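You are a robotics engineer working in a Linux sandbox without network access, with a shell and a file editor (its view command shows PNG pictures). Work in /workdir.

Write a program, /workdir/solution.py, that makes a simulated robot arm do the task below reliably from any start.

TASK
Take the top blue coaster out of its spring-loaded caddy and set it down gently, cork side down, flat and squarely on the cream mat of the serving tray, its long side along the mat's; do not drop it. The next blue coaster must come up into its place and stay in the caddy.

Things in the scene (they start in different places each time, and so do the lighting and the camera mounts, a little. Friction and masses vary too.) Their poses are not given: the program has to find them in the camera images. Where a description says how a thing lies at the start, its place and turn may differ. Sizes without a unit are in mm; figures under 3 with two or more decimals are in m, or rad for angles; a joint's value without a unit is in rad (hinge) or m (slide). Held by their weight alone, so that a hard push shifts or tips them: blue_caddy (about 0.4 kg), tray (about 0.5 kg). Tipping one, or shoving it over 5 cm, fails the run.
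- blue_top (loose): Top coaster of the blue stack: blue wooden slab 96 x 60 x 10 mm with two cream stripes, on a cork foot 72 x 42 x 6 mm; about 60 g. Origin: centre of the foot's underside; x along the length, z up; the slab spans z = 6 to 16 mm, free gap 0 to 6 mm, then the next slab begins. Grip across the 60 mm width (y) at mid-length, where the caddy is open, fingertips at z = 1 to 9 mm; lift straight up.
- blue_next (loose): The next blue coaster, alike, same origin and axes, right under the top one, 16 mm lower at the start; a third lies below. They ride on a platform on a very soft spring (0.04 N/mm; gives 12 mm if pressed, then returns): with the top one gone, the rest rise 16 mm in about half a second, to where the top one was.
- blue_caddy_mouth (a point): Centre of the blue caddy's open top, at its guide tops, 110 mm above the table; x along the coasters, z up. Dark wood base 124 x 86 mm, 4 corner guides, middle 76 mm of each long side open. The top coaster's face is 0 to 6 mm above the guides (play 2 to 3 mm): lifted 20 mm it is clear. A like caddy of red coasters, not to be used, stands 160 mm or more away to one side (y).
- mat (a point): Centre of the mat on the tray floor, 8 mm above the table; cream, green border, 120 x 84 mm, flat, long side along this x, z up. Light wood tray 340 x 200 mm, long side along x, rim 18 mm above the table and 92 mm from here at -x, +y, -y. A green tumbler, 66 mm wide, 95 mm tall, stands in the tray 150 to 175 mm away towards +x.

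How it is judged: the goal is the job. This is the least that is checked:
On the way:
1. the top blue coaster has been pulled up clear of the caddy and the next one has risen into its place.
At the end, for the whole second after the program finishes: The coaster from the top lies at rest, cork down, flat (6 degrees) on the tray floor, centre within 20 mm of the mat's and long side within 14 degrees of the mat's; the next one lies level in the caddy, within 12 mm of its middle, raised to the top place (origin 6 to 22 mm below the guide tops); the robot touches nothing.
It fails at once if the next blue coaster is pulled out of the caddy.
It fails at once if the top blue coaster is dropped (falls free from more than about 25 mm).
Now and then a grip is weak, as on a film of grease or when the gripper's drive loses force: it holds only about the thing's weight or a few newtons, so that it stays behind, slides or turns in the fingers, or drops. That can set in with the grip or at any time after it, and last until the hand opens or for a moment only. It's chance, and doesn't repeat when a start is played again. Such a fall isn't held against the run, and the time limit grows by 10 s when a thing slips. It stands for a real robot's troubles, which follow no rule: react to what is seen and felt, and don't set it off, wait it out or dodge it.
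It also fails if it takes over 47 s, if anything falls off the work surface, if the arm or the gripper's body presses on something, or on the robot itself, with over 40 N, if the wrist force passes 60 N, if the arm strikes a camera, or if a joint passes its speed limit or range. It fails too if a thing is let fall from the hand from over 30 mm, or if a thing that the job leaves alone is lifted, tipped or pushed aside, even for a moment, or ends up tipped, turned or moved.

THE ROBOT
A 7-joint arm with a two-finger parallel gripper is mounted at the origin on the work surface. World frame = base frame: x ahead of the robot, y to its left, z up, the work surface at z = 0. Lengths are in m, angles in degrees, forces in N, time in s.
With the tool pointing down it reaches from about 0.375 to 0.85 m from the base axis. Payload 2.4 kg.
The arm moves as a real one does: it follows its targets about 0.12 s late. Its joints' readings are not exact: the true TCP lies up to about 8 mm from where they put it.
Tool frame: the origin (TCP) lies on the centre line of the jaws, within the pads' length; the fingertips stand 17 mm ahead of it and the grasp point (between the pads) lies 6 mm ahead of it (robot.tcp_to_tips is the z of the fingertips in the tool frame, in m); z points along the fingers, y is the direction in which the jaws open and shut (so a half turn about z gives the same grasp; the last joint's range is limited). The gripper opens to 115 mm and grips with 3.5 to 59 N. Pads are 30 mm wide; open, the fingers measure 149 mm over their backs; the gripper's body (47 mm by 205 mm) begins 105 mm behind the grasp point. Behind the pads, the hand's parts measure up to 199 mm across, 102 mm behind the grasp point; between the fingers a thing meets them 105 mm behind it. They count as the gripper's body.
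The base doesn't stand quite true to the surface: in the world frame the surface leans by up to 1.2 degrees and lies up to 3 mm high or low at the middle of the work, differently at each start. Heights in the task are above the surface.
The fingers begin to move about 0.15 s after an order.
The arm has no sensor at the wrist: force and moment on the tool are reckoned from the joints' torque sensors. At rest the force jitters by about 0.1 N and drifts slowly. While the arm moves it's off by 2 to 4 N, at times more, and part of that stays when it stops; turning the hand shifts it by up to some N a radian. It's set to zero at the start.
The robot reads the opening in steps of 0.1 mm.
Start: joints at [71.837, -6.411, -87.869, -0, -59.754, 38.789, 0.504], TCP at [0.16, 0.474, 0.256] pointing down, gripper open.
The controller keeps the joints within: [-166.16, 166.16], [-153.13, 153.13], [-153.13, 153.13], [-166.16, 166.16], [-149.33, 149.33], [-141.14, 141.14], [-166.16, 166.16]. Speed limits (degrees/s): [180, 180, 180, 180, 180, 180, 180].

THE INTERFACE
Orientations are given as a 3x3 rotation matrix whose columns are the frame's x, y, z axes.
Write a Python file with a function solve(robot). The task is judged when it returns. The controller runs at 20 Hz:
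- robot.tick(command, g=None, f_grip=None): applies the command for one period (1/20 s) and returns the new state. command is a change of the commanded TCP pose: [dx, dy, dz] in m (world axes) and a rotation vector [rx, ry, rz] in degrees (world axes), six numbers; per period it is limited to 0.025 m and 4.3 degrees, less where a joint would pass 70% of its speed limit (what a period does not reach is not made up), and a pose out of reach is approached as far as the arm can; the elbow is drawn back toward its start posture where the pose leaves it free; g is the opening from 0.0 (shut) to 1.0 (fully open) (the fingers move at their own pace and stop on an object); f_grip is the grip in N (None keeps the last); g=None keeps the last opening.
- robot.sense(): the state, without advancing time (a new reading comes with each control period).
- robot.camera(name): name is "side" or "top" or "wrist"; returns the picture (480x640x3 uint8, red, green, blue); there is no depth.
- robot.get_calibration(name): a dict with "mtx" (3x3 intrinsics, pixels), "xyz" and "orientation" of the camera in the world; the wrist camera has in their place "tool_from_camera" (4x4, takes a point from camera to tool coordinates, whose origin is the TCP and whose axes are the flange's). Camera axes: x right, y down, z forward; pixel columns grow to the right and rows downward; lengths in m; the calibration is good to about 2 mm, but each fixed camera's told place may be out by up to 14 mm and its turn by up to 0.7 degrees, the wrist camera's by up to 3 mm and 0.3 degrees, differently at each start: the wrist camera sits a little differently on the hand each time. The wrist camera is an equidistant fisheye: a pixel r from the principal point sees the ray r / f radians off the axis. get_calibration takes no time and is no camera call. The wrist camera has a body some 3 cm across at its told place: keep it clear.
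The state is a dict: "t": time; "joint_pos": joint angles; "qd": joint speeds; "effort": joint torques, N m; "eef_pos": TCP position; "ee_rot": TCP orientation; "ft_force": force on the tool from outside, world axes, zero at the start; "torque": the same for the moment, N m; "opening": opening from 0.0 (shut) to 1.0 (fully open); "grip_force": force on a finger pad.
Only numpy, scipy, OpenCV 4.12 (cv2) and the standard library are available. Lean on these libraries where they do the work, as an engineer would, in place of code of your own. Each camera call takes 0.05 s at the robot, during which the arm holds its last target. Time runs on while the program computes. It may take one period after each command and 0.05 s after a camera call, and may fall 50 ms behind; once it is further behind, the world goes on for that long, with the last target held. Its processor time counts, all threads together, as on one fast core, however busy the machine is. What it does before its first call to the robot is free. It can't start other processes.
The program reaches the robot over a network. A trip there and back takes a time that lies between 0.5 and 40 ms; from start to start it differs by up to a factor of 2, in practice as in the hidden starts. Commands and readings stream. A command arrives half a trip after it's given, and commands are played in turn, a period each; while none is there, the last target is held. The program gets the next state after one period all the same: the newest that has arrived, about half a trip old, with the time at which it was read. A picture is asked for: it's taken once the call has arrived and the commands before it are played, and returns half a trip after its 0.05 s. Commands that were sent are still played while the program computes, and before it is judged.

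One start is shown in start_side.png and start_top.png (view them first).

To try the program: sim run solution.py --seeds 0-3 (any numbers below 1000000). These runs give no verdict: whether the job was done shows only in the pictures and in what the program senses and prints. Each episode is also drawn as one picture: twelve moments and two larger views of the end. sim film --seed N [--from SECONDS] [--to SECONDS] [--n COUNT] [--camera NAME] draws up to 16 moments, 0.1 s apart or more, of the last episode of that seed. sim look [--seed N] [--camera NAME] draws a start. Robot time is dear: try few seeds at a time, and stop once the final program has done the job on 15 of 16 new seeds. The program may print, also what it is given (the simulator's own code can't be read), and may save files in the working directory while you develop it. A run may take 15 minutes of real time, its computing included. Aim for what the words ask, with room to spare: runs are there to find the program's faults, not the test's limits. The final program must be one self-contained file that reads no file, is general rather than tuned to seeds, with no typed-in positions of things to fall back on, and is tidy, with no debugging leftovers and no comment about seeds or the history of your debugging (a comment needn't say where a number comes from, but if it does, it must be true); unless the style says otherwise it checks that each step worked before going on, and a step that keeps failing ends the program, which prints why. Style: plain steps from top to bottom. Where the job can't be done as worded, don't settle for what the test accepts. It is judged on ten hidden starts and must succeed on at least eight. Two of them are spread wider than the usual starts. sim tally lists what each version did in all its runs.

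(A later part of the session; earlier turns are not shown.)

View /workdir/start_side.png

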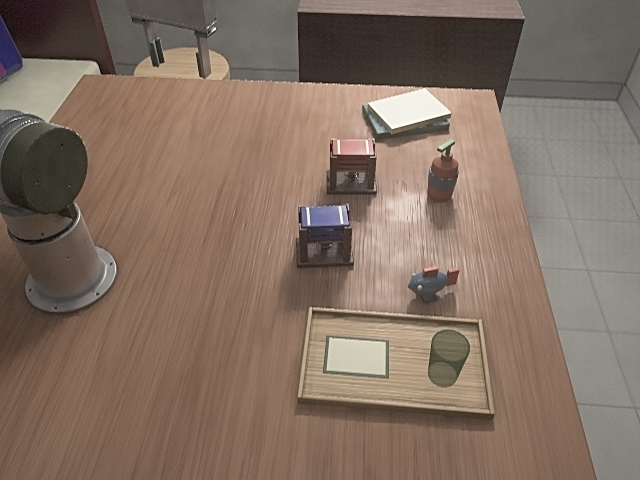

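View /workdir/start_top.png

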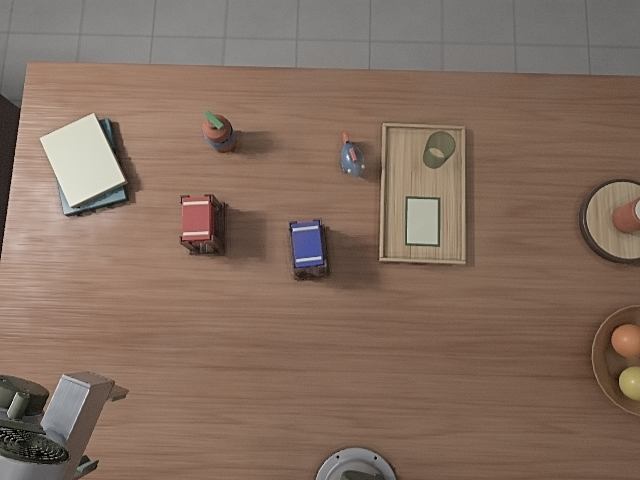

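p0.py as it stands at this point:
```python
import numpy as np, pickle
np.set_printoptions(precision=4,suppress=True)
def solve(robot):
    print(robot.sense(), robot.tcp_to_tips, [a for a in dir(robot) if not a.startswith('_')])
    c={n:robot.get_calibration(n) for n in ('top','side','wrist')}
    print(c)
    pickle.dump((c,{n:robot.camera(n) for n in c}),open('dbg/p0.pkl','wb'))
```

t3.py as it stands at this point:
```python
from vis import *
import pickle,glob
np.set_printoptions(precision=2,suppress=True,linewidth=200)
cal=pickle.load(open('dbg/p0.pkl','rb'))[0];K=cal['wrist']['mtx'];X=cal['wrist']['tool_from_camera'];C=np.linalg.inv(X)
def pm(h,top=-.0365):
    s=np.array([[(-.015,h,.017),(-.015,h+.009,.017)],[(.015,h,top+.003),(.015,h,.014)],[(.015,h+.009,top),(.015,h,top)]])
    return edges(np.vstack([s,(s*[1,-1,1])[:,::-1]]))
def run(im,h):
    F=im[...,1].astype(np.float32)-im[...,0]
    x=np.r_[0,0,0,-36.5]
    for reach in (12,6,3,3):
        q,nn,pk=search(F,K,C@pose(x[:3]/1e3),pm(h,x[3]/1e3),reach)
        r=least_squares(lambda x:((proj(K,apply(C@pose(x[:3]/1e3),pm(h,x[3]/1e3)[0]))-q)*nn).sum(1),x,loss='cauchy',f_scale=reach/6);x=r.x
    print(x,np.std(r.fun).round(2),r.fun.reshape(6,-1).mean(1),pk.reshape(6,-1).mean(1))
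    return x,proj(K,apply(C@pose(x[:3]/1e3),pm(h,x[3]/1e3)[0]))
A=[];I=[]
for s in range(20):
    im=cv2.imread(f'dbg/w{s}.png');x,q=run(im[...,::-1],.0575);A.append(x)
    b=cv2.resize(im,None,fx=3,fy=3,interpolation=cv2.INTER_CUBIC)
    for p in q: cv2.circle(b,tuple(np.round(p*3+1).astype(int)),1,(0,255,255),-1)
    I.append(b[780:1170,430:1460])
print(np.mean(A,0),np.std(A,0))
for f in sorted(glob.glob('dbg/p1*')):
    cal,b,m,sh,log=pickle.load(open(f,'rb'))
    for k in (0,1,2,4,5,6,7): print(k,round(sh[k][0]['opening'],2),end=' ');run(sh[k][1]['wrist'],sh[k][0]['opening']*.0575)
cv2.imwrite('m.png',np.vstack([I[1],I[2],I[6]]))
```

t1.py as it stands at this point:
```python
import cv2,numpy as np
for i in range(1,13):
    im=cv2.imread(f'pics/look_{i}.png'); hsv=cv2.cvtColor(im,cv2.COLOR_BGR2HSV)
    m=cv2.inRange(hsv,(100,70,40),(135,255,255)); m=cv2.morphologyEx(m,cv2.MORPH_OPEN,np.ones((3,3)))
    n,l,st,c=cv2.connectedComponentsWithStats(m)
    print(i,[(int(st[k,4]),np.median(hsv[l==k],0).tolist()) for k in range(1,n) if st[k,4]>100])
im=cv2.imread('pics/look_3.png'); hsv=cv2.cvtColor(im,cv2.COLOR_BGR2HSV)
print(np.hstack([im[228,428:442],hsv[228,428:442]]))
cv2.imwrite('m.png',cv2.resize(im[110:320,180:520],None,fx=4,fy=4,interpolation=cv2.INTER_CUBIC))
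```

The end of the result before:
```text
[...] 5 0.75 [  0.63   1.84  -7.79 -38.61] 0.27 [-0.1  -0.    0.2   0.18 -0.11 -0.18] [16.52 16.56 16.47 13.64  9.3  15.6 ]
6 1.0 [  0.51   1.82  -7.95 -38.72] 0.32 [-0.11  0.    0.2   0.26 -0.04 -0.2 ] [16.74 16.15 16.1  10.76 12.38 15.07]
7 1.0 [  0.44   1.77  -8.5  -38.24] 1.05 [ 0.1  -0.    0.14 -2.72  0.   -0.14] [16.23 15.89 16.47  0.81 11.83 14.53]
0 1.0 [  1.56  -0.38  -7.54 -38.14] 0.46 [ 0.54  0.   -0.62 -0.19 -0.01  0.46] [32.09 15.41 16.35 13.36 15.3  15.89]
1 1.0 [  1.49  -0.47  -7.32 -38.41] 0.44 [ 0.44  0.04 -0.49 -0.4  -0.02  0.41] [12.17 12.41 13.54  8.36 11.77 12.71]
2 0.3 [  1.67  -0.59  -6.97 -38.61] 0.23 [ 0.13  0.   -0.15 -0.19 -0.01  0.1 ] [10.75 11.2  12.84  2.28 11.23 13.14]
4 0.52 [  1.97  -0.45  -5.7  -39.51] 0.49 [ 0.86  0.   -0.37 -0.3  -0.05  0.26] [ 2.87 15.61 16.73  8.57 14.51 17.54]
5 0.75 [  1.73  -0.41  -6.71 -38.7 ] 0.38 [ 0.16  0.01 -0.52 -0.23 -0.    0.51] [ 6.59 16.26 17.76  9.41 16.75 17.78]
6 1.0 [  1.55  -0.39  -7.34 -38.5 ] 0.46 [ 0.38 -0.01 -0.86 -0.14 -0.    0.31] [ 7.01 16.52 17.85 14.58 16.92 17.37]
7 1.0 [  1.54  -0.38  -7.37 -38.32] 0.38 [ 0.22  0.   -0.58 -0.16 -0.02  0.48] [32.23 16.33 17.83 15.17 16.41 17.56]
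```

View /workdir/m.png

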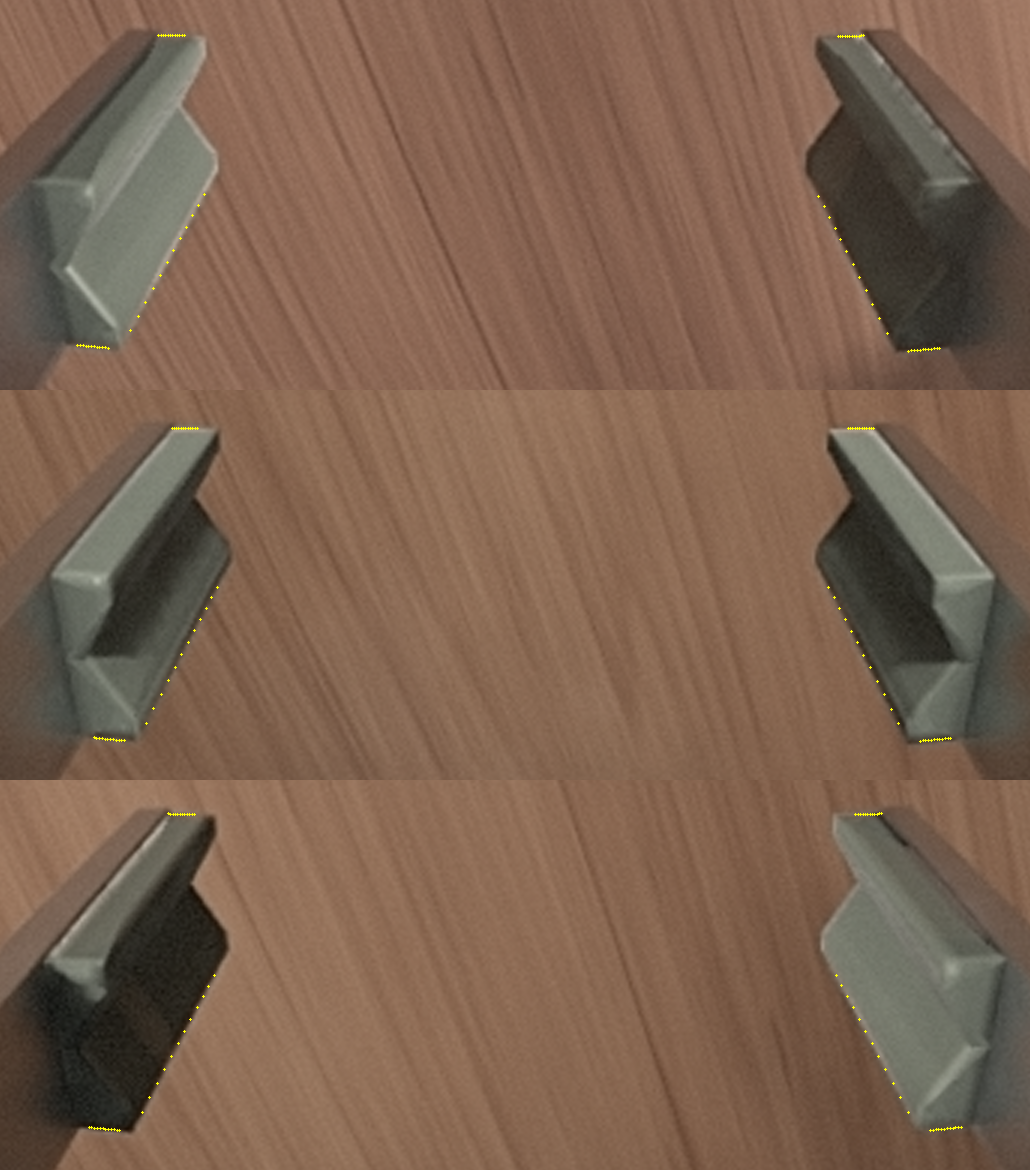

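```bash
cd /workdir; cat > solution.py <<'E'
"""Take the top blue coaster from its caddy and lay it on the mat of the serving tray.

The top camera says roughly where things are. The wrist camera then measures them relative
to the finger pads, so that the errors of the arm and of the camera mounts drop out.
Poses are 4x4 matrices; lengths are in m, angles in degrees, forces in N.
"""
from itertools import combinations

import cv2
import numpy as np
from scipy.ndimage import map_coordinates
from scipy.optimize import least_squares
from scipy.spatial.transform import Rotation

cv2.setNumThreads(1)

COASTER_SIZE = (0.096, 0.060)
COASTER_HEIGHT = 0.016
STRIPE_SIZE = (0.0063, 0.054)   # stripes and cream field: as measured in wrist pictures
STRIPE_X = 0.034
MAT_FIELD = (0.108, 0.072)
MAT_SIZE = (0.120, 0.084)
MAT_HEIGHT = 0.008
STACK_HEIGHT = 0.113            # face of the top coaster above the table

STROKE = 0.115
JAW_GAP = 0.078                 # passes the coaster and spares its neighbours
GRIP_FORCE = 30.0
TIP_Z = 0.0045                  # fingertips above the coaster's origin when gripping
LIFT = 0.040
BUMP_FORCE = 8.0
TOUCH_FORCE = 2.0
TRIES = 4


class StepFailed(Exception):
    """A step did not work and the job can't go on."""


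class Retry(Exception):
    """This try did not work, but the coaster can be looked for and gripped again."""


# ---------------------------------------------------------------- geometry

def pose(xyz=(0, 0, 0), rotvec=(0, 0, 0)):
    T = np.eye(4)
    T[:3, :3] = cv2.Rodrigues(np.radians(np.asarray(rotvec, float)))[0]
    T[:3, 3] = xyz
    return T


def apply(T, points):
    return points @ T[:3, :3].T + T[:3, 3]


def raised(T, height):
    return pose((0, 0, height)) @ T


def difference(start, goal):
    """Shift and rotation vector that take start to goal, in the parent frame's axes."""
    turn = Rotation.from_matrix(goal[:3, :3] @ start[:3, :3].T)
    return np.r_[goal[:3, 3] - start[:3, 3], turn.as_rotvec(degrees=True)]


def near(a, b, distance, angle):
    d = difference(a, b)
    return np.linalg.norm(d[:3]) < distance and np.linalg.norm(d[3:]) < angle


def apart(a, b):
    """Horizontal distance between two poses."""
    return np.linalg.norm(a[:2, 3] - b[:2, 3])


def facing(T, direction):
    """Of a symmetric thing's two poses, the one whose x runs along direction."""
    return T if T[:3, 0] @ direction >= 0 else T @ pose(rotvec=(0, 0, 180))


def hand_over(T, z):
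    """TCP pose at height z over a thing, pointing down, with the jaws across its width."""
    yaw = np.degrees(np.arctan2(T[1, 0], T[0, 0]))
    return pose((T[0, 3], T[1, 3], z), (0, 0, yaw)) @ pose(rotvec=(0, 180, 0))


# ---------------------------------------------------------------- edge models

def rectangle(size, x=0.0, z=0.0):
    signs = np.array([(-1, -1, 0), (1, -1, 0), (1, 1, 0), (-1, 1, 0)])
    corners = signs * (size[0] / 2, size[1] / 2, 0) + (x, 0, z)
    return np.stack([corners, np.roll(corners, -1, axis=0)], axis=1)


def edge_model(*segments):
    """Sample points and directions of segments that have the brighter side on their left."""
    points, directions = [], []
    for a, b in np.vstack(segments):
        along = (b - a) / np.linalg.norm(b - a)
        points.append(np.linspace(a + 0.002 * along, b - 0.002 * along, 12))
        directions.append(np.tile(along, (12, 1)))
    return np.vstack(points), np.vstack(directions)


STRIPE_EDGES = edge_model(rectangle(STRIPE_SIZE, -STRIPE_X, COASTER_HEIGHT),
                          rectangle(STRIPE_SIZE, STRIPE_X, COASTER_HEIGHT))
STRIPE_ENDS = rectangle((2 * STRIPE_X, STRIPE_SIZE[1]))[:, 0].copy()
MAT_EDGES = edge_model(rectangle(MAT_FIELD), rectangle(MAT_SIZE)[:, ::-1])
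# Outline of one fully open pad in the tool frame: tip, far inner edge and root.
PAD = np.array([[(-0.0122, 0, 0.017), (-0.0122, 0.009, 0.017)],
                [(0.0159, 0, -0.042), (0.0143, 0, 0.012)],
                [(0.0160, 0.009, -0.0455), (0.0160, 0, -0.0455)]]) + (0, STROKE / 2, 0)
PAD_EDGES = edge_model(PAD, (PAD * (1, -1, 1))[:, ::-1])


# ---------------------------------------------------------------- vision

class Camera:
    """A camera and its mount: on the tool for the wrist fisheye, else in the world."""

    def __init__(self, robot, name):
        calibration = robot.get_calibration(name)
        self.robot, self.name = robot, name
        mtx = np.array(calibration["mtx"])
        self.focal, self.centre = np.diag(mtx)[:2], mtx[:2, 2]
        if name == "wrist":
            self.mount = np.array(calibration["tool_from_camera"])
        else:
            self.mount = pose(calibration["xyz"])
            self.mount[:3, :3] = calibration["orientation"]

    def picture(self):
        return self.robot.camera(self.name)

    def rays(self, pixels):
        v = (pixels - self.centre) / self.focal
        if self.name != "wrist":
            return np.c_[v, np.ones(len(v))]
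        angle = np.linalg.norm(v, axis=1)
        return np.c_[v * np.sinc(angle / np.pi)[:, None], np.cos(angle)]

    def fisheye_pixels(self, points):
        r = np.hypot(points[:, 0], points[:, 1]) + 1e-12
        scale = np.arctan2(r, points[:, 2]) / r
        return points[:, :2] * scale[:, None] * self.focal + self.centre


def fit_edges(wrist, channel, model, guess, reaches, stiffness=0.02):
    """Fit an edge model to one channel of a wrist picture, searching ever fewer pixels.

    stiffness (pixels per degree) resists turning away from the guess.
    Returns the pose in the camera frame and the share of the samples that lie on an edge.
    """
    points, directions = model
    channel = channel.astype(np.float32)

    def placed(x):
        return guess @ pose(x[:3] / 1000, x[3:])

    def residuals(x, found, normals):
        miss = wrist.fisheye_pixels(apply(placed(x), points)) - found
        return np.r_[(miss * normals).sum(axis=1), stiffness * x[3:]]

    x = np.zeros(6)
    for reach in reaches:
        pixels = wrist.fisheye_pixels(apply(placed(x), points))
        along = wrist.fisheye_pixels(apply(placed(x), points + 1e-4 * directions)) - pixels
        normals = along[:, ::-1] * (1, -1) / np.linalg.norm(along, axis=1)[:, None]
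        steps = np.arange(-reach - 1, reach + 1.01, 0.25)
        lines = pixels[:, None] + steps[:, None] * normals[:, None]
        values = map_coordinates(channel, [lines[..., 1], lines[..., 0]], order=1, mode="nearest")
        rise, steps = values[:, 8:] - values[:, :-8], steps[4:-4]
        peak = rise.max(axis=1)
        at_peak = abs(steps - steps[rise.argmax(axis=1), None]) < 2
        weights = np.clip(rise - peak[:, None] / 2, 0, None) * at_peak + 1e-9
        found = pixels + normals * (weights @ steps / weights.sum(axis=1))[:, None]
        fit = least_squares(residuals, x, args=(found, normals), loss="cauchy",
                            f_scale=reach / 5, ftol=1e-4, max_nfev=15)
        x = fit.x
    return placed(x), np.mean((abs(fit.fun[:-3]) < 0.8) & (peak > 4))


def blue_mask(hsv):
    return cv2.inRange(hsv, (110, 65, 25), (132, 255, 255))


def best_rectangle(camera, camera_pose, masks, size, height):
    """World pose of the blob most like a level rectangle of that size and height, or None."""
    best, least = None, 0.45
    eye = camera_pose[:3, 3]
    for mask in masks:
        for contour in cv2.findContours(mask, cv2.RETR_LIST, cv2.CHAIN_APPROX_SIMPLE)[0]:
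            if cv2.contourArea(contour) < 300:
                continue
            rays = camera.rays(contour[:, 0]) @ camera_pose[:3, :3].T
            outline = (eye + rays * (height - eye[2]) / rays[:, 2:])[:, :2].astype(np.float32)
            (x, y), (length, width), yaw = cv2.minAreaRect(outline)
            if length < width:
                length, width, yaw = width, length, yaw + 90
            unfilled = 1 - cv2.contourArea(outline) / (length * width)
            misfit = abs(length / size[0] - 1) + abs(width / size[1] - 1) + unfilled
            if misfit / 2 < least:
                best, least = facing(pose((x, y, height), (0, 0, yaw)), (1, 0, 0)), misfit / 2
    return best


def spot_stack(camera, camera_pose, image):
    blue = blue_mask(cv2.cvtColor(image, cv2.COLOR_RGB2HSV))
    blue = cv2.morphologyEx(blue, cv2.MORPH_CLOSE, np.ones((7, 7)))
    blue = cv2.morphologyEx(blue, cv2.MORPH_OPEN, np.ones((5, 5)))
    return best_rectangle(camera, camera_pose, [blue], COASTER_SIZE, STACK_HEIGHT)


def spot_mat(camera, camera_pose, image):
    """The mat's field is a pale patch that its dark border cuts off from the tray."""
    hsv = cv2.cvtColor(cv2.blur(image, (3, 3)), cv2.COLOR_RGB2HSV)
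    red = image[..., 0].copy()
    no_line = (red > 0.7 * cv2.morphologyEx(red, cv2.MORPH_CLOSE, np.ones((13, 13))))
    masks = [cv2.morphologyEx(cv2.inRange(hsv, (0, 0, 60), (180, saturation, 255)) * no_line,
                              cv2.MORPH_OPEN, np.ones((3, 3))) for saturation in (30, 45, 60)]
    return best_rectangle(camera, camera_pose, masks, MAT_FIELD, MAT_HEIGHT)


def stripes_in(image):
    """End points, in pixels, of the cream bars that lie on blue."""
    hsv = cv2.cvtColor(image, cv2.COLOR_RGB2HSV)
    on_blue = cv2.morphologyEx(blue_mask(hsv), cv2.MORPH_CLOSE, np.ones((21, 21))) > 0
    red = cv2.blur(image[..., 0], (3, 3))
    bright = red > 1.5 * cv2.morphologyEx(red, cv2.MORPH_OPEN, np.ones((19, 19))) + 10
    cream = (on_blue & bright & (hsv[..., 1] < 60)).astype(np.uint8)
    cream = cv2.morphologyEx(cream, cv2.MORPH_OPEN, np.ones((3, 3)))
    contours = cv2.findContours(cream, cv2.RETR_EXTERNAL, cv2.CHAIN_APPROX_SIMPLE)[0]
    stripes = []
    for contour in sorted(contours, key=cv2.contourArea, reverse=True)[:6]:
        centre, (length, width), angle = cv2.minAreaRect(contour)
        if length < width:
            length, width, angle = width, length, angle + 90
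        if length > max(20, 3 * width):
            half = pose(rotvec=(0, 0, angle))[:2, 0] * (length + 1) / 2
            stripes.append(np.array([centre - half, centre + half]))
    return stripes


def coasters_in(wrist, image):
    """Tool-frame poses of the blue coasters that show both their stripes."""
    coasters = []
    for (a, d), (b, c) in combinations(stripes_in(image), 2):
        ends = np.array([a, b, c, d] if (d - a) @ (c - b) > 0 else [a, c, b, d])
        if cv2.contourArea(ends.astype(np.float32), oriented=True) > 0:
            ends = ends[::-1]
        rays = wrist.rays(ends)
        _, turns, shifts, errors = cv2.solvePnPGeneric(
            STRIPE_ENDS, rays[:, :2] / rays[:, 2:], np.eye(3), None, flags=cv2.SOLVEPNP_IPPE)
        fits = []
        for turn, shift, error in zip(turns, shifts, np.ravel(errors)):
            if error * wrist.focal[0] < 3:
                guess = pose(shift[:, 0], np.degrees(turn[:, 0])) @ pose((0, 0, -COASTER_HEIGHT))
                fits.append(fit_edges(wrist, image[..., 0], STRIPE_EDGES, guess, (4, 2)))
        seen, share = max(fits, key=lambda fit: fit[1], default=(None, 0))
        if share > 0.8:
            coasters.append(facing(wrist.mount @ seen, (-1, 0, 0)))
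    return coasters


def look(arm, wrist):
    """World poses of the blue coasters in the wrist camera's view; the arm must be still."""
    image = wrist.picture()
    tcp = arm.tcp()
    return [tcp @ coaster for coaster in coasters_in(wrist, image)]


def look_near(arm, wrist, expected, within):
    """The coaster seen closest to where one is expected, or None."""
    def distance(coaster):
        return np.linalg.norm(coaster[:3, 3] - expected[:3, 3])

    for _ in range(3):
        coaster = min(look(arm, wrist), key=distance, default=None)
        if coaster is not None and distance(coaster) < within:
            return coaster
    return None


# ---------------------------------------------------------------- motion

class Arm:
    def __init__(self, robot):
        self.robot = robot
        self.target = self.tcp()
        self.holding = False

    def tcp(self):
        state = self.robot.sense()
        T = pose(state["eef_pos"])
        T[:3, :3] = state["ee_rot"]
        return T

    def gap(self):
        return self.robot.sense()["opening"] * STROKE

    def upward_force(self):
        return self.robot.sense()["ft_force"][2]

    def tick(self, command=(0, 0, 0, 0, 0, 0)):
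        self.robot.tick(np.asarray(command, float))
        if self.holding and self.gap() < COASTER_SIZE[1] - 0.008:
            self.holding = False
            raise Retry("the coaster slipped out of the fingers")

    def advance(self, step):
        self.target = pose(self.target[:3, 3] + step[:3], step[3:]) \
            @ pose(-self.target[:3, 3]) @ self.target
        self.tick(step)

    def move(self, goal, speed=0.3, guarded=False):
        """Go straight to goal, easing in and out; if guarded, stop on meeting something."""
        way = difference(self.target, goal)
        length, angle = np.linalg.norm(way[:3]), np.linalg.norm(way[3:])
        seconds = max(length / speed, 2 * np.sqrt(length), angle / 45, 0.2)
        u = np.linspace(0, 1, int(20 * seconds) + 2)
        free = self.upward_force()
        for share in np.diff(u * u * (3 - 2 * u)):
            self.advance(way * share)
            if guarded and self.upward_force() - free > BUMP_FORCE:
                self.advance(difference(self.target, raised(self.tcp(), 0.002)))
                raise Retry("the hand met something on its way down")

    def settle(self, tolerance=0.0005):
        """Trim the command until the arm rests on its target."""
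        for _ in range(4):
            self.tick()
        calm = 0
        for _ in range(24):
            self.tick(0.15 * difference(self.tcp(), self.target))
            calm = calm + 1 if near(self.tcp(), self.target, tolerance, 400 * tolerance) else 0
            if calm == 3:
                return

    def touch_down(self, depth):
        """Creep down by at most depth; True once something bears the hand."""
        forces = [self.upward_force()]
        step = np.array([0, 0, -0.0003, 0, 0, 0])
        for count in range(int(depth / -step[2])):
            self.advance(step)
            forces.append(self.upward_force())
            # The joints' friction shifts the reading while the arm gets under way.
            threshold = TOUCH_FORCE if count > 10 else BUMP_FORCE
            if forces[-1] - np.median(forces[-12:]) > threshold:
                self.advance(-3 * step)
                return True
        return False

    def set_jaws(self, gap):
        self.robot.tick(np.zeros(6), g=gap / STROKE, f_grip=GRIP_FORCE)

    def close(self):
        """Close lightly, then squeeze; True if the jaws stopped at the coaster's width."""
        self.robot.tick(np.zeros(6), g=0.0, f_grip=8.0)
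        for count in range(30):
            before = self.gap()
            self.tick()
            if count > 5 and abs(self.gap() - before) < 0.0002:
                break
        for _ in range(6):
            self.set_jaws(0.0)
        self.holding = abs(self.gap() - COASTER_SIZE[1]) < 0.004
        return self.holding

    def release(self):
        self.holding = False
        for _ in range(40):
            self.set_jaws(JAW_GAP)
            if self.gap() > JAW_GAP - 0.003:
                return
        raise StepFailed("the jaws do not open")


# ---------------------------------------------------------------- steps

def calibrate_wrist(wrist):
    """Correct the wrist camera's mount by where it sees the open, green pads."""
    for _ in range(TRIES):
        image = wrist.picture().astype(np.float32)
        tool, share = fit_edges(wrist, image[..., 1] - image[..., 0], PAD_EDGES,
                                np.linalg.inv(wrist.mount), (12, 6, 3), stiffness=1.5)
        if share > 0.7 and near(wrist.mount @ tool, pose(), 0.007, 1.5):
            wrist.mount = np.linalg.inv(tool)
            return
    raise StepFailed("the wrist camera does not find the finger pads")


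def survey(top):
    """Rough poses of the top blue coaster and of the mat."""
    for _ in range(TRIES):
        image = top.picture()
        stack, mat = spot_stack(top, top.mount, image), spot_mat(top, top.mount, image)
        if stack is not None and mat is not None:
            return raised(stack, -COASTER_HEIGHT), mat
    raise StepFailed("the top camera does not find both the blue stack and the mat")


def measure_mat(arm, wrist, rough):
    for height in (0.20, 0.23, 0.18):
        arm.move(hand_over(rough, height))
        arm.settle(0.004)
        image = wrist.picture()
        eye = arm.tcp() @ wrist.mount
        guess = spot_mat(wrist, eye, image)
        if guess is not None:
            seen, share = fit_edges(wrist, image[..., 0], MAT_EDGES,
                                    np.linalg.inv(eye) @ guess, (6, 3, 2), stiffness=0.1)
            if share > 0.7:
                return eye @ seen
    raise StepFailed("the wrist camera does not find the mat")


def measure_stack(arm, wrist, rough):
    """Pose of the coaster that is uppermost in the caddy."""
    for height in (0.21, 0.24, 0.27):
        arm.move(hand_over(rough, height))
        arm.settle(0.004)
        coaster = look_near(arm, wrist, rough, 0.06)
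        if coaster is not None:
            return coaster
    raise StepFailed("the wrist camera does not find a coaster in the blue caddy")


def grip(arm, wrist, coaster):
    """Straddle the coaster, measuring it again on the way, and close. Returns its pose."""
    grasp = pose((0, 0, TIP_Z + arm.robot.tcp_to_tips), (0, 180, 0))
    back = pose((0, 0, -0.028))
    arm.set_jaws(JAW_GAP)
    arm.move(coaster @ grasp @ back, speed=0.12, guarded=True)
    arm.settle(0.001)
    coaster = look_near(arm, wrist, coaster, 0.015)
    if coaster is None:
        raise Retry("the coaster is not under the hand")
    arm.move(coaster @ grasp @ back)
    arm.move(coaster @ grasp, speed=0.03, guarded=True)
    for _ in range(TRIES):
        arm.settle()
        coaster = look_near(arm, wrist, coaster, 0.008)
        if coaster is None:
            break
        if near(arm.tcp(), coaster @ grasp, 0.001, 1.5):
            if arm.close():
                return coaster
            raise Retry("the jaws did not stop at the coaster's width")
        arm.move(coaster @ grasp, speed=0.03, guarded=True)
    raise Retry("the fingers do not line up with the coaster")


def in_hand(arm, wrist):
    """Tool-frame pose of the coaster between the fingers, or None."""
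    coaster = look_near(arm, wrist, arm.tcp() @ pose((0, 0, 0.02)), 0.03)
    return None if coaster is None else np.linalg.inv(arm.tcp()) @ coaster


def lift(arm, wrist, coaster):
    """Lift straight up. A coaster that shifts in the fingers is put back for a new grip."""
    gripped = np.linalg.inv(arm.tcp()) @ coaster
    arm.move(raised(arm.target, LIFT), speed=0.05)
    arm.settle(0.003)
    held = in_hand(arm, wrist)
    if held is not None and near(held, gripped, 0.003, 5):
        return held
    arm.move(coaster @ np.linalg.inv(gripped if held is None else held), speed=0.03, guarded=True)
    arm.settle(0.001)
    raise Retry("the coaster shifted in the fingers")


def carry(arm, held, mat, height):
    """Bring the coaster over the mat, passing above the caddies, and lower it most of the way."""
    if height - arm.target[2, 3] > 0.005:
        arm.move(hand_over(arm.target @ held, height))
    arm.move(hand_over(mat, height))
    arm.move(raised(mat, 0.018) @ np.linalg.inv(held), speed=0.15)
    arm.settle(0.002)


def set_down(arm, wrist, held, mat):
    """Square the coaster to the mat, lower it until the mat bears it, and let go."""
    seen = in_hand(arm, wrist)
    held = held if seen is None else seen
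    arm.move(raised(mat, 0.006) @ np.linalg.inv(held), speed=0.04)
    arm.settle(0.001)
    if not arm.touch_down(0.018):
        raise StepFailed("the mat is not felt where it was seen")
    arm.release()
    arm.move(raised(arm.target, 0.05), speed=0.1)
    arm.settle(0.003)
    coaster = look_near(arm, wrist, mat, 0.03)
    if coaster is None or not near(coaster, mat, 0.008, 5):
        raise Retry("the coaster does not lie squarely on the mat")


def find_again(arm, wrist, seat):
    """After a failed try: rise, look for the coaster around the hand and go over it."""
    lost_at = facing(arm.tcp(), (1, 0, 0))
    arm.release()
    arm.move(raised(arm.target, 0.21 - arm.target[2, 3]))
    arm.set_jaws(STROKE)
    for shift in ((0, 0, 0), (0, -0.08, 0), (0, 0.08, 0), (-0.06, 0, 0)):
        arm.move(hand_over(pose(shift) @ lost_at, 0.21))
        arm.settle(0.004)
        seen = look(arm, wrist)
        choice = [c for c in seen if not near(facing(c, seat[:3, 0]), seat, 0.009, 8)]
        # A coaster seated in the caddy is the next one, unless ours never left the spot.
        if not choice and apart(lost_at, seat) < 0.02:
            choice = seen
        if choice:
            coaster = facing(max(choice, key=lambda c: apart(c, seat)), (1, 0, 0))
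            arm.move(hand_over(coaster, 0.19))
            return coaster
    raise StepFailed("the coaster is nowhere to be seen with its cork side down")


def serve(robot):
    arm, top, wrist = Arm(robot), Camera(robot, "top"), Camera(robot, "wrist")

    # 1. Find the mat and the top coaster, roughly from above and then from close by.
    calibrate_wrist(wrist)
    rough_stack, rough_mat = survey(top)
    mat = measure_mat(arm, wrist, rough_mat)
    coaster = seat = measure_stack(arm, wrist, rough_stack)

    # 2. Move the coaster to the mat; after a slip, go on from wherever it lies.
    for attempt in range(1, TRIES + 1):
        try:
            if attempt > 1:
                coaster = find_again(arm, wrist, seat)
            coaster = grip(arm, wrist, coaster)
            held = lift(arm, wrist, coaster)
            carry(arm, held, mat, seat[2, 3] + LIFT + held[2, 3])
            set_down(arm, wrist, held, mat)
            break
        except Retry as trouble:
            print(f"Try {attempt}: {trouble}.")
    else:
        raise StepFailed(f"the coaster is not on the mat after {TRIES} tries")

    # 3. See that the next coaster has come up into the top place.
    arm.move(hand_over(mat, 0.19))
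    if not near(measure_stack(arm, wrist, seat), seat, 0.008, 6):
        raise StepFailed("the next coaster has not come up level into the top place")


def solve(robot):
    try:
        serve(robot)
        print("Done: the coaster lies on the mat and the next one has come up.")
    except StepFailed as reason:
        print(f"Stopped: {reason}.")
E
cat > t4.py <<'E'
from solution import *
import pickle,glob,time
np.set_printoptions(precision=2,suppress=True,linewidth=200)
class R:
    def __init__(s,cal): s.cal=cal
    def get_calibration(s,n): return s.cal[n]
    def camera(s,n): return s.im
def v(T): return None if T is None else difference(pose(),T)*[1e3,1e3,1e3,1,1,1]
r=R(pickle.load(open('dbg/p0.pkl','rb'))[0]);A=[]
for s in range(20):
    w=Camera(r,'wrist');m=w.mount;r.im=cv2.imread(f'dbg/w{s}.png')[...,::-1].copy();calibrate_wrist(w);A.append(v(m@np.linalg.inv(w.mount)));print(A[-1])
print('mean',np.mean(A,0),np.std(A,0))
for i in range(1,13):
    r.im=cv2.imread(f'pics/look_{i}.png')[...,::-1].copy();print([v(x) for x in survey(Camera(r,'top'))])
for f in sorted(glob.glob('dbg/p1*')):
    cal,b,m,sh,log=pickle.load(open(f,'rb'));r=R(cal);w=Camera(r,'wrist');r.im=sh[0][1]['wrist'];calibrate_wrist(w)
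    for k,(s,I) in enumerate(sh):
        T=pose(s['eef_pos']);T[:3,:3]=s['ee_rot'];t=time.process_time()
        print(k,[v(T@c) for c in coasters_in(w,I['wrist'])],round(time.process_time()-t,3),v(spot_mat(w,T@w.mount,I['wrist'])))
E
python3 t4.py
```

```text
[ 0.87 -1.01 -0.93 -0.24  0.86 -0.04]
[ 0.6   1.8  -0.23  0.01  0.64 -0.11]
[ 1.4  -0.67  0.53  0.32  0.66  0.01]
[-0.95 -0.15 -1.26 -0.18  0.7   0.01]
[-1.38 -0.18  2.44 -0.04  0.58 -0.15]
[-2.96 -0.78  1.2  -0.11  0.73  0.2 ]
[-0.43 -0.89 -2.22  0.07  1.07 -0.18]
[-0.64  0.65 -0.84  0.11  0.9  -0.21]
[-0.08  0.81 -0.59  0.16  0.58  0.13]
[-0.95 -1.32 -0.6   0.12  0.37 -0.09]
[ 0.88  1.85  1.46 -0.06  0.63 -0.1 ]
[ 1.34 -0.98  0.61  0.1   0.86  0.05]
[-1.71  0.11 -1.62 -0.15  0.41  0.1 ]
[-0.87 -1.7  -1.28  0.12  0.47 -0.03]
[ 0.49 -0.78 -0.55 -0.24  0.77  0.13]
[-1.07  2.52 -2.28 -0.25  1.3   0.13]
[ 0.96  0.35 -1.32  0.1   0.64 -0.  ]
[-2.49  0.32 -1.94  0.35  0.81  0.01]
[ 0.85 -0.55 -1.98  0.04  0.53  0.1 ]
[-0.28  1.43 -0.14 -0.03  0.62  0.25]
mean [-0.32  0.04 -0.58  0.01  0.71  0.01] [1.22 1.14 1.26 0.17 0.22 0.12]
[array([509.62, -18.78,  97.  ,   0.  ,   0.  , -18.3 ]), array([ 641.4 , -285.4 ,    8.  ,    0.  ,    0.  ,   15.24])]
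[array([425.81, 186.65,  97.  ,   0.  ,   0.  ,  19.43]), array([ 564.82, -110.7 ,    8.  ,    0.  ,    0.  ,   -4.93])]
[array([475.65, 179.84,  97.  ,   0.  ,   0.  , -16.87]), array([ 596.28, -240.71,    8.  ,    0.  ,    0.  ,   -1.87])]
[array([589.38, 212.29,  97.  ,   0.  ,   0.  ,   2.39]), array([ 476.3 , -241.89,    8.  ,    0.  ,    0.  ,   -3.7 ])]
[array([651.36,   4.69,  97.  ,   0.  ,   0.  , -16.7 ]), array([ 489.25, -253.15,    8.  ,    0.  ,    0.  ,   -2.  ])]
[array([449.87, 393.98,  97.  ,   0.  ,   0.  ,  -7.23]), array([ 512.19, -157.79,    8.  ,    0.  ,    0.  ,   -1.23])]
[array([443.  ,   9.33,  97.  ,   0.  ,   0.  ,  -5.03]), array([ 382.03, -310.81,    8.  ,    0.  ,    0.  ,  -19.66])]
[array([464.81, 215.85,  97.  ,   0.  ,   0.  , -10.2 ]), array([ 484.14, -151.75,    8.  ,    0.  ,    0.  ,  -10.55])]
[array([447.89, 138.25,  97.  ,   0.  ,   0.  ,  10.64]), array([ 541.4 , -246.32,    8.  ,    0.  ,    0.  ,  -13.42])]
[array([616.54, 255.13,  97.  ,   0.  ,   0.  ,  12.75]), array([ 590.25, -201.76,    8.  ,    0.  ,    0.  ,  -17.57])]
[array([689.8 , 133.36,  97.  ,   0.  ,   0.  , -12.83]), array([ 637.11, -179.98,    8.  ,    0.  ,    0.  ,    1.28])]
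[array([504.83,   8.28,  97.  ,   0.  ,   0.  , -18.09]), array([ 436.77, -357.18,    8.  ,    0.  ,    0.  ,    7.69])]
0 [array([420.39, 192.96,  95.49,  -0.04,  -0.02,  18.12])] 0.018 [ 543.86 -107.49    8.      0.      0.     -6.16]
1 [] 0.002 [ 543.78 -104.91    8.      0.      0.     -6.54]
2 [] 0.002 None
3 [] 0.002 [ 543.44 -104.48    8.      0.      0.     -6.59]
4 [array([420.51, 195.93,  97.49,   6.83,  -0.97,  15.74])] 0.024 [ 543.51 -107.91    8.      0.      0.     -6.2 ]
5 [array([419.91, 192.84,  94.3 ,   0.02,   0.72,  17.99])] 0.02 [ 543.61 -107.45    8.      0.      0.     -6.05]
6 [array([419.78, 191.95,  93.75,  -0.73,   0.92,  18.01])] 0.017 [ 543.26 -108.11    8.      0.      0.     -6.09]
7 [] 0.002 [530.64 -84.43   8.     0.     0.    28.17]
0 [array([460.55, 175.57, 100.59,   0.16,  -1.99, -16.5 ])] 0.018 [ 577.96 -242.02    8.      0.      0.     -3.25]
1 [] 0.002 [ 580.45 -238.69    8.      0.      0.     -2.77]
2 [] 0.002 [ 567.78 -246.21    8.      0.      0.     -2.  ]
3 [] 0.002 [ 581.12 -239.55    8.      0.      0.     -2.65]
4 [array([459.45, 175.51,  99.21,   0.49,  -0.81, -16.47])] 0.02 [ 577.68 -241.99    8.      0.      0.     -3.09]
5 [array([459.36, 175.66,  99.13,   0.41,  -1.  , -16.44])] 0.016 [ 577.42 -241.24    8.      0.      0.     -3.65]
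6 [array([458.9 , 175.29,  98.93,   0.88,  -1.23, -16.57])] 0.016 [ 569.09 -242.12    8.      0.      0.     -3.44]
7 [array([459.12, 175.15,  99.63,  -0.19,  -1.29, -16.27])] 0.019 [ 586.59 -215.31    8.      0.      0.    -26.77]
```

```bash
cd /workdir; python3 - <<'E'
s=open('solution.py').read()
s=s.replace("None, 0.45","None, 0.5").replace("if misfit / 2 < least","if misfit < least").replace("(1, 0, 0)), misfit / 2","(1, 0, 0)), misfit")
s=s.replace("-0.0455","-0.0467").replace("-0.0122","-0.0123")
open('solution.py','w').write(s)
E
python3 t4.py | sed -n '21,60p' | cut -c1-150
cat > hooks.py <<'E'

import pickle, time as _t
np.set_printoptions(precision=1,suppress=True,linewidth=200)
def _v(T): return None if T is None else difference(pose(),T)*[1e3,1e3,1e3,1,1,1]
class _R:
    def __init__(s,r): s.r=r;s.log=[];s.pics=[];s.tcp_to_tips=r.tcp_to_tips;s.phase='';s.n=0;s.fault=None
    def sense(s): return s.r.sense()
    def get_calibration(s,n): return s.r.get_calibration(n)
    def camera(s,n):
        im=s.r.camera(n);s.pics.append((s.phase,n,s.r.sense(),im));return im
    def tick(s,c,g=None,f_grip=None):
        s.n+=1
        if s.fault: g,f_grip=s.fault(s,g,f_grip)
        st=s.r.tick(c,g=g,f_grip=f_grip);s.log.append((s.phase,c,st));return st
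_ln=look_near
def look_near(arm,w,e,within):
    c=_ln(arm,w,e,within)
    print('     see',_v(c),'tool',None if c is None else _v(pose(rotvec=(0,180,0))@np.linalg.inv(arm.tcp())@c));return c
def _wrap(n):
    f=globals()[n]
    def g(*a):
        _rb.phase=n;_rb.n=0;r=f(*a)
        print(f'{_rb.sense()["t"]:.1f}',n,_v(r) if n in('measure_mat','find_again') else '');return r
    globals()[n]=g
for _n in 'measure_mat measure_stack grip lift carry set_down find_again'.split(): _wrap(_n)
_solve=solve;_fault=None
def solve(robot):
    global _rb
    _rb=_R(robot);_rb.fault=_fault
    try: _solve(_rb)
    finally:
        name='dbg/r%d.pkl'%(int(_rb.pics[0][3].sum())%1000000);print(name)
        pickle.dump((_rb.log,_rb.pics),open(name,'wb'))
E
cat solution.py hooks.py > dev.py; sim run dev.py --seeds 0-3
```

```text
seed 0: ran (1.51 s)
  peaks (forces smoothed over 0.04 s; joint_speed as a share of its limit): {'wrist_N': 1.21, 'joint_speed': 0.01}
  printed:
    Stopped: the wrist camera does not find the finger pads.
    dbg/r306165.pkl
seed 1: ran (18.07 s, 0.05 s of it while the program computed)
  peaks (forces smoothed over 0.04 s; joint_speed as a share of its limit): {'wrist_N': 2.75, 'joint_speed': 0.35}
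  printed:
    2.8 measure_mat [ 546.8 -104.9    5.3   -0.4    0.6   -6.8]
         see [421.9 193.4  95.   -0.   -0.2  17.9] tool [   0.7  -19.8 -116.9   -0.2    0.1    0.6]
    4.4 measure_stack 
         see [420.5 193.2  94.7   0.1   0.3  18. ] tool [ -2.    0.1 -49.9   0.1   0.5   0.1]
         see [420.3 193.4  95.1   0.1   0.1  18. ] tool [  0.1   0.4 -21.1   0.   -0.2   0. ]
    8.0 grip 
         see [419.8 193.1 134.6   0.5   0.1  17.9] tool [ -0.1   0.2 -21.1   0.4  -0.3  -0.1]
    9.2 lift 
    11.4 carry 
         see [ 547.5 -105.    23.6   -0.5    0.7   -6.8] tool [ -0.2   0.3 -21.2   0.4  -0.2  -0.1]
         see [ 547.2 -105.     5.6   -0.1    0.1   -6.7] tool [  1.5   0.9 -71.5   0.8  -0.8   0. ]
    14.5 set_down 
         see [421.7 193.7  97.1   0.4   0.3  17.9] tool [  -0.3    0.1 -114.7    0.3    0.3    0.1]
    16.7 measure_stack 
    Done: the coaster lies on the mat and the next one has come up.
    dbg/r741358.pkl
seed 2: ran (20.08 s, 0.07 s of it while the program computed)
  peaks (forces smoothed over 0.04 s; joint_speed as a share of its limit): {'wrist_N': 5.2, 'joint_speed': 0.36}
  printed:
    3.6 measure_mat [ 580.5 -240.5    0.6    1.3   -0.6   -2.8]
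         see [460.6 175.4  99.5  -0.1  -1.9 -16.4] tool [ -13.5   -7.1 -110.6    0.2   -1.9    0.5]
    5.5 measure_stack 
         see [459.1 175.5  99.6  -0.1  -1.7 -16.4] tool [ -1.6  -0.4 -49.5   0.1   0.3  -0. ]
         see [458.6 175.9  99.3   0.3  -1.3 -16.5] tool [ -0.7   0.3 -21.6   0.3   0.4  -0.1]
    8.8 grip 
         see [458.2 175.7 138.9   0.5  -1.4 -16.6] tool [ -0.6   0.3 -21.7   0.6   0.3  -0.1]
    10.0 lift 
    12.7 carry 
         see [ 581.  -240.7   18.7    1.2   -0.5   -2.8] tool [ -0.8   0.3 -22.    0.6   0.5  -0.2]
         see [ 582.4 -240.8    1.1    1.1   -1.4   -2.7] tool [  0.4  -0.8 -70.6   0.4  -0.3  -0. ]
    16.2 set_down 
         see [460.4 175.1  96.7   0.2  -1.5 -16.5] tool [   0.7    0.5 -113.4    0.5   -1.5   -0. ]
    18.7 measure_stack 
    Done: the coaster lies on the mat and the next one has come up.
    dbg/r627841.pkl
seed 3: ran (20.97 s)
  peaks (forces smoothed over 0.04 s; joint_speed as a share of its limit): {'wrist_N': 2.18, 'joint_speed': 0.43}
  printed:
    3.4 measure_mat [ 443.2 -208.5    0.6   -0.2   -1.6   -2.7]
         see [555.1 240.4  95.1   0.3  -2.1   3.2] tool [  -2.7   13.  -115.6    0.4   -2.1    0.9]
    5.3 measure_stack 
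         see [553.6 240.2  94.7   0.1  -2.1   3.3] tool [ -1.7  -0.2 -49.9  -0.2   0.    0.1]
         see [553.5 240.5  95.4  -0.2  -2.1   3.4] tool [ -0.6   0.1 -21.1  -0.3   0.1   0. ]
    9.9 grip 
         see [552.8 240.5 135.1   0.   -2.2   3.2] tool [ -1.5   0.2 -22.2  -0.1  -0.    0. ]
    11.2 lift 
    13.9 carry 
         see [ 443.8 -208.4   19.3   -0.2   -1.5   -2.8] tool [ -1.6   0.2 -22.3  -0.2   0.1   0. ]
         see [ 443.5 -208.2    0.4    0.8   -1.8   -2.6] tool [ -2.3  -0.2 -72.9   0.7  -0.2   0.1]
    17.0 set_down 
         see [555.5 239.9  95.3   0.1  -2.2   3.3] tool [   0.5   -0.  -115.3    0.    -2.2    0.1]
    19.7 measure_stack 
    Done: the coaster lies on the mat and the next one has come up.
    dbg/r381906.pkl
seed 1 drawn, picture: /workdir/pics/film_7_1.png
seed 2 drawn, picture: /workdir/pics/film_7_2.png
seed 3 drawn, picture: /workdir/pics/film_7_3.png
4 run
Traceback (most recent call last):
  File "/workdir/t4.py", line 11, in <module>
    w=Camera(r,'wrist');m=w.mount;r.im=cv2.imread(f'dbg/w{s}.png')[...,::-1].copy();calibrate_wrist(w);A.append(v(m@np.linalg.inv(w.mount)));print(A[-1])
                                                                                    ~~~~~~~~~~~~~~~^^^
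  File "/workdir/solution.py", line 390, in calibrate_wrist
    raise StepFailed("the wrist camera does not find the finger pads")
solution.StepFailed: the wrist camera does not find the finger pads
```

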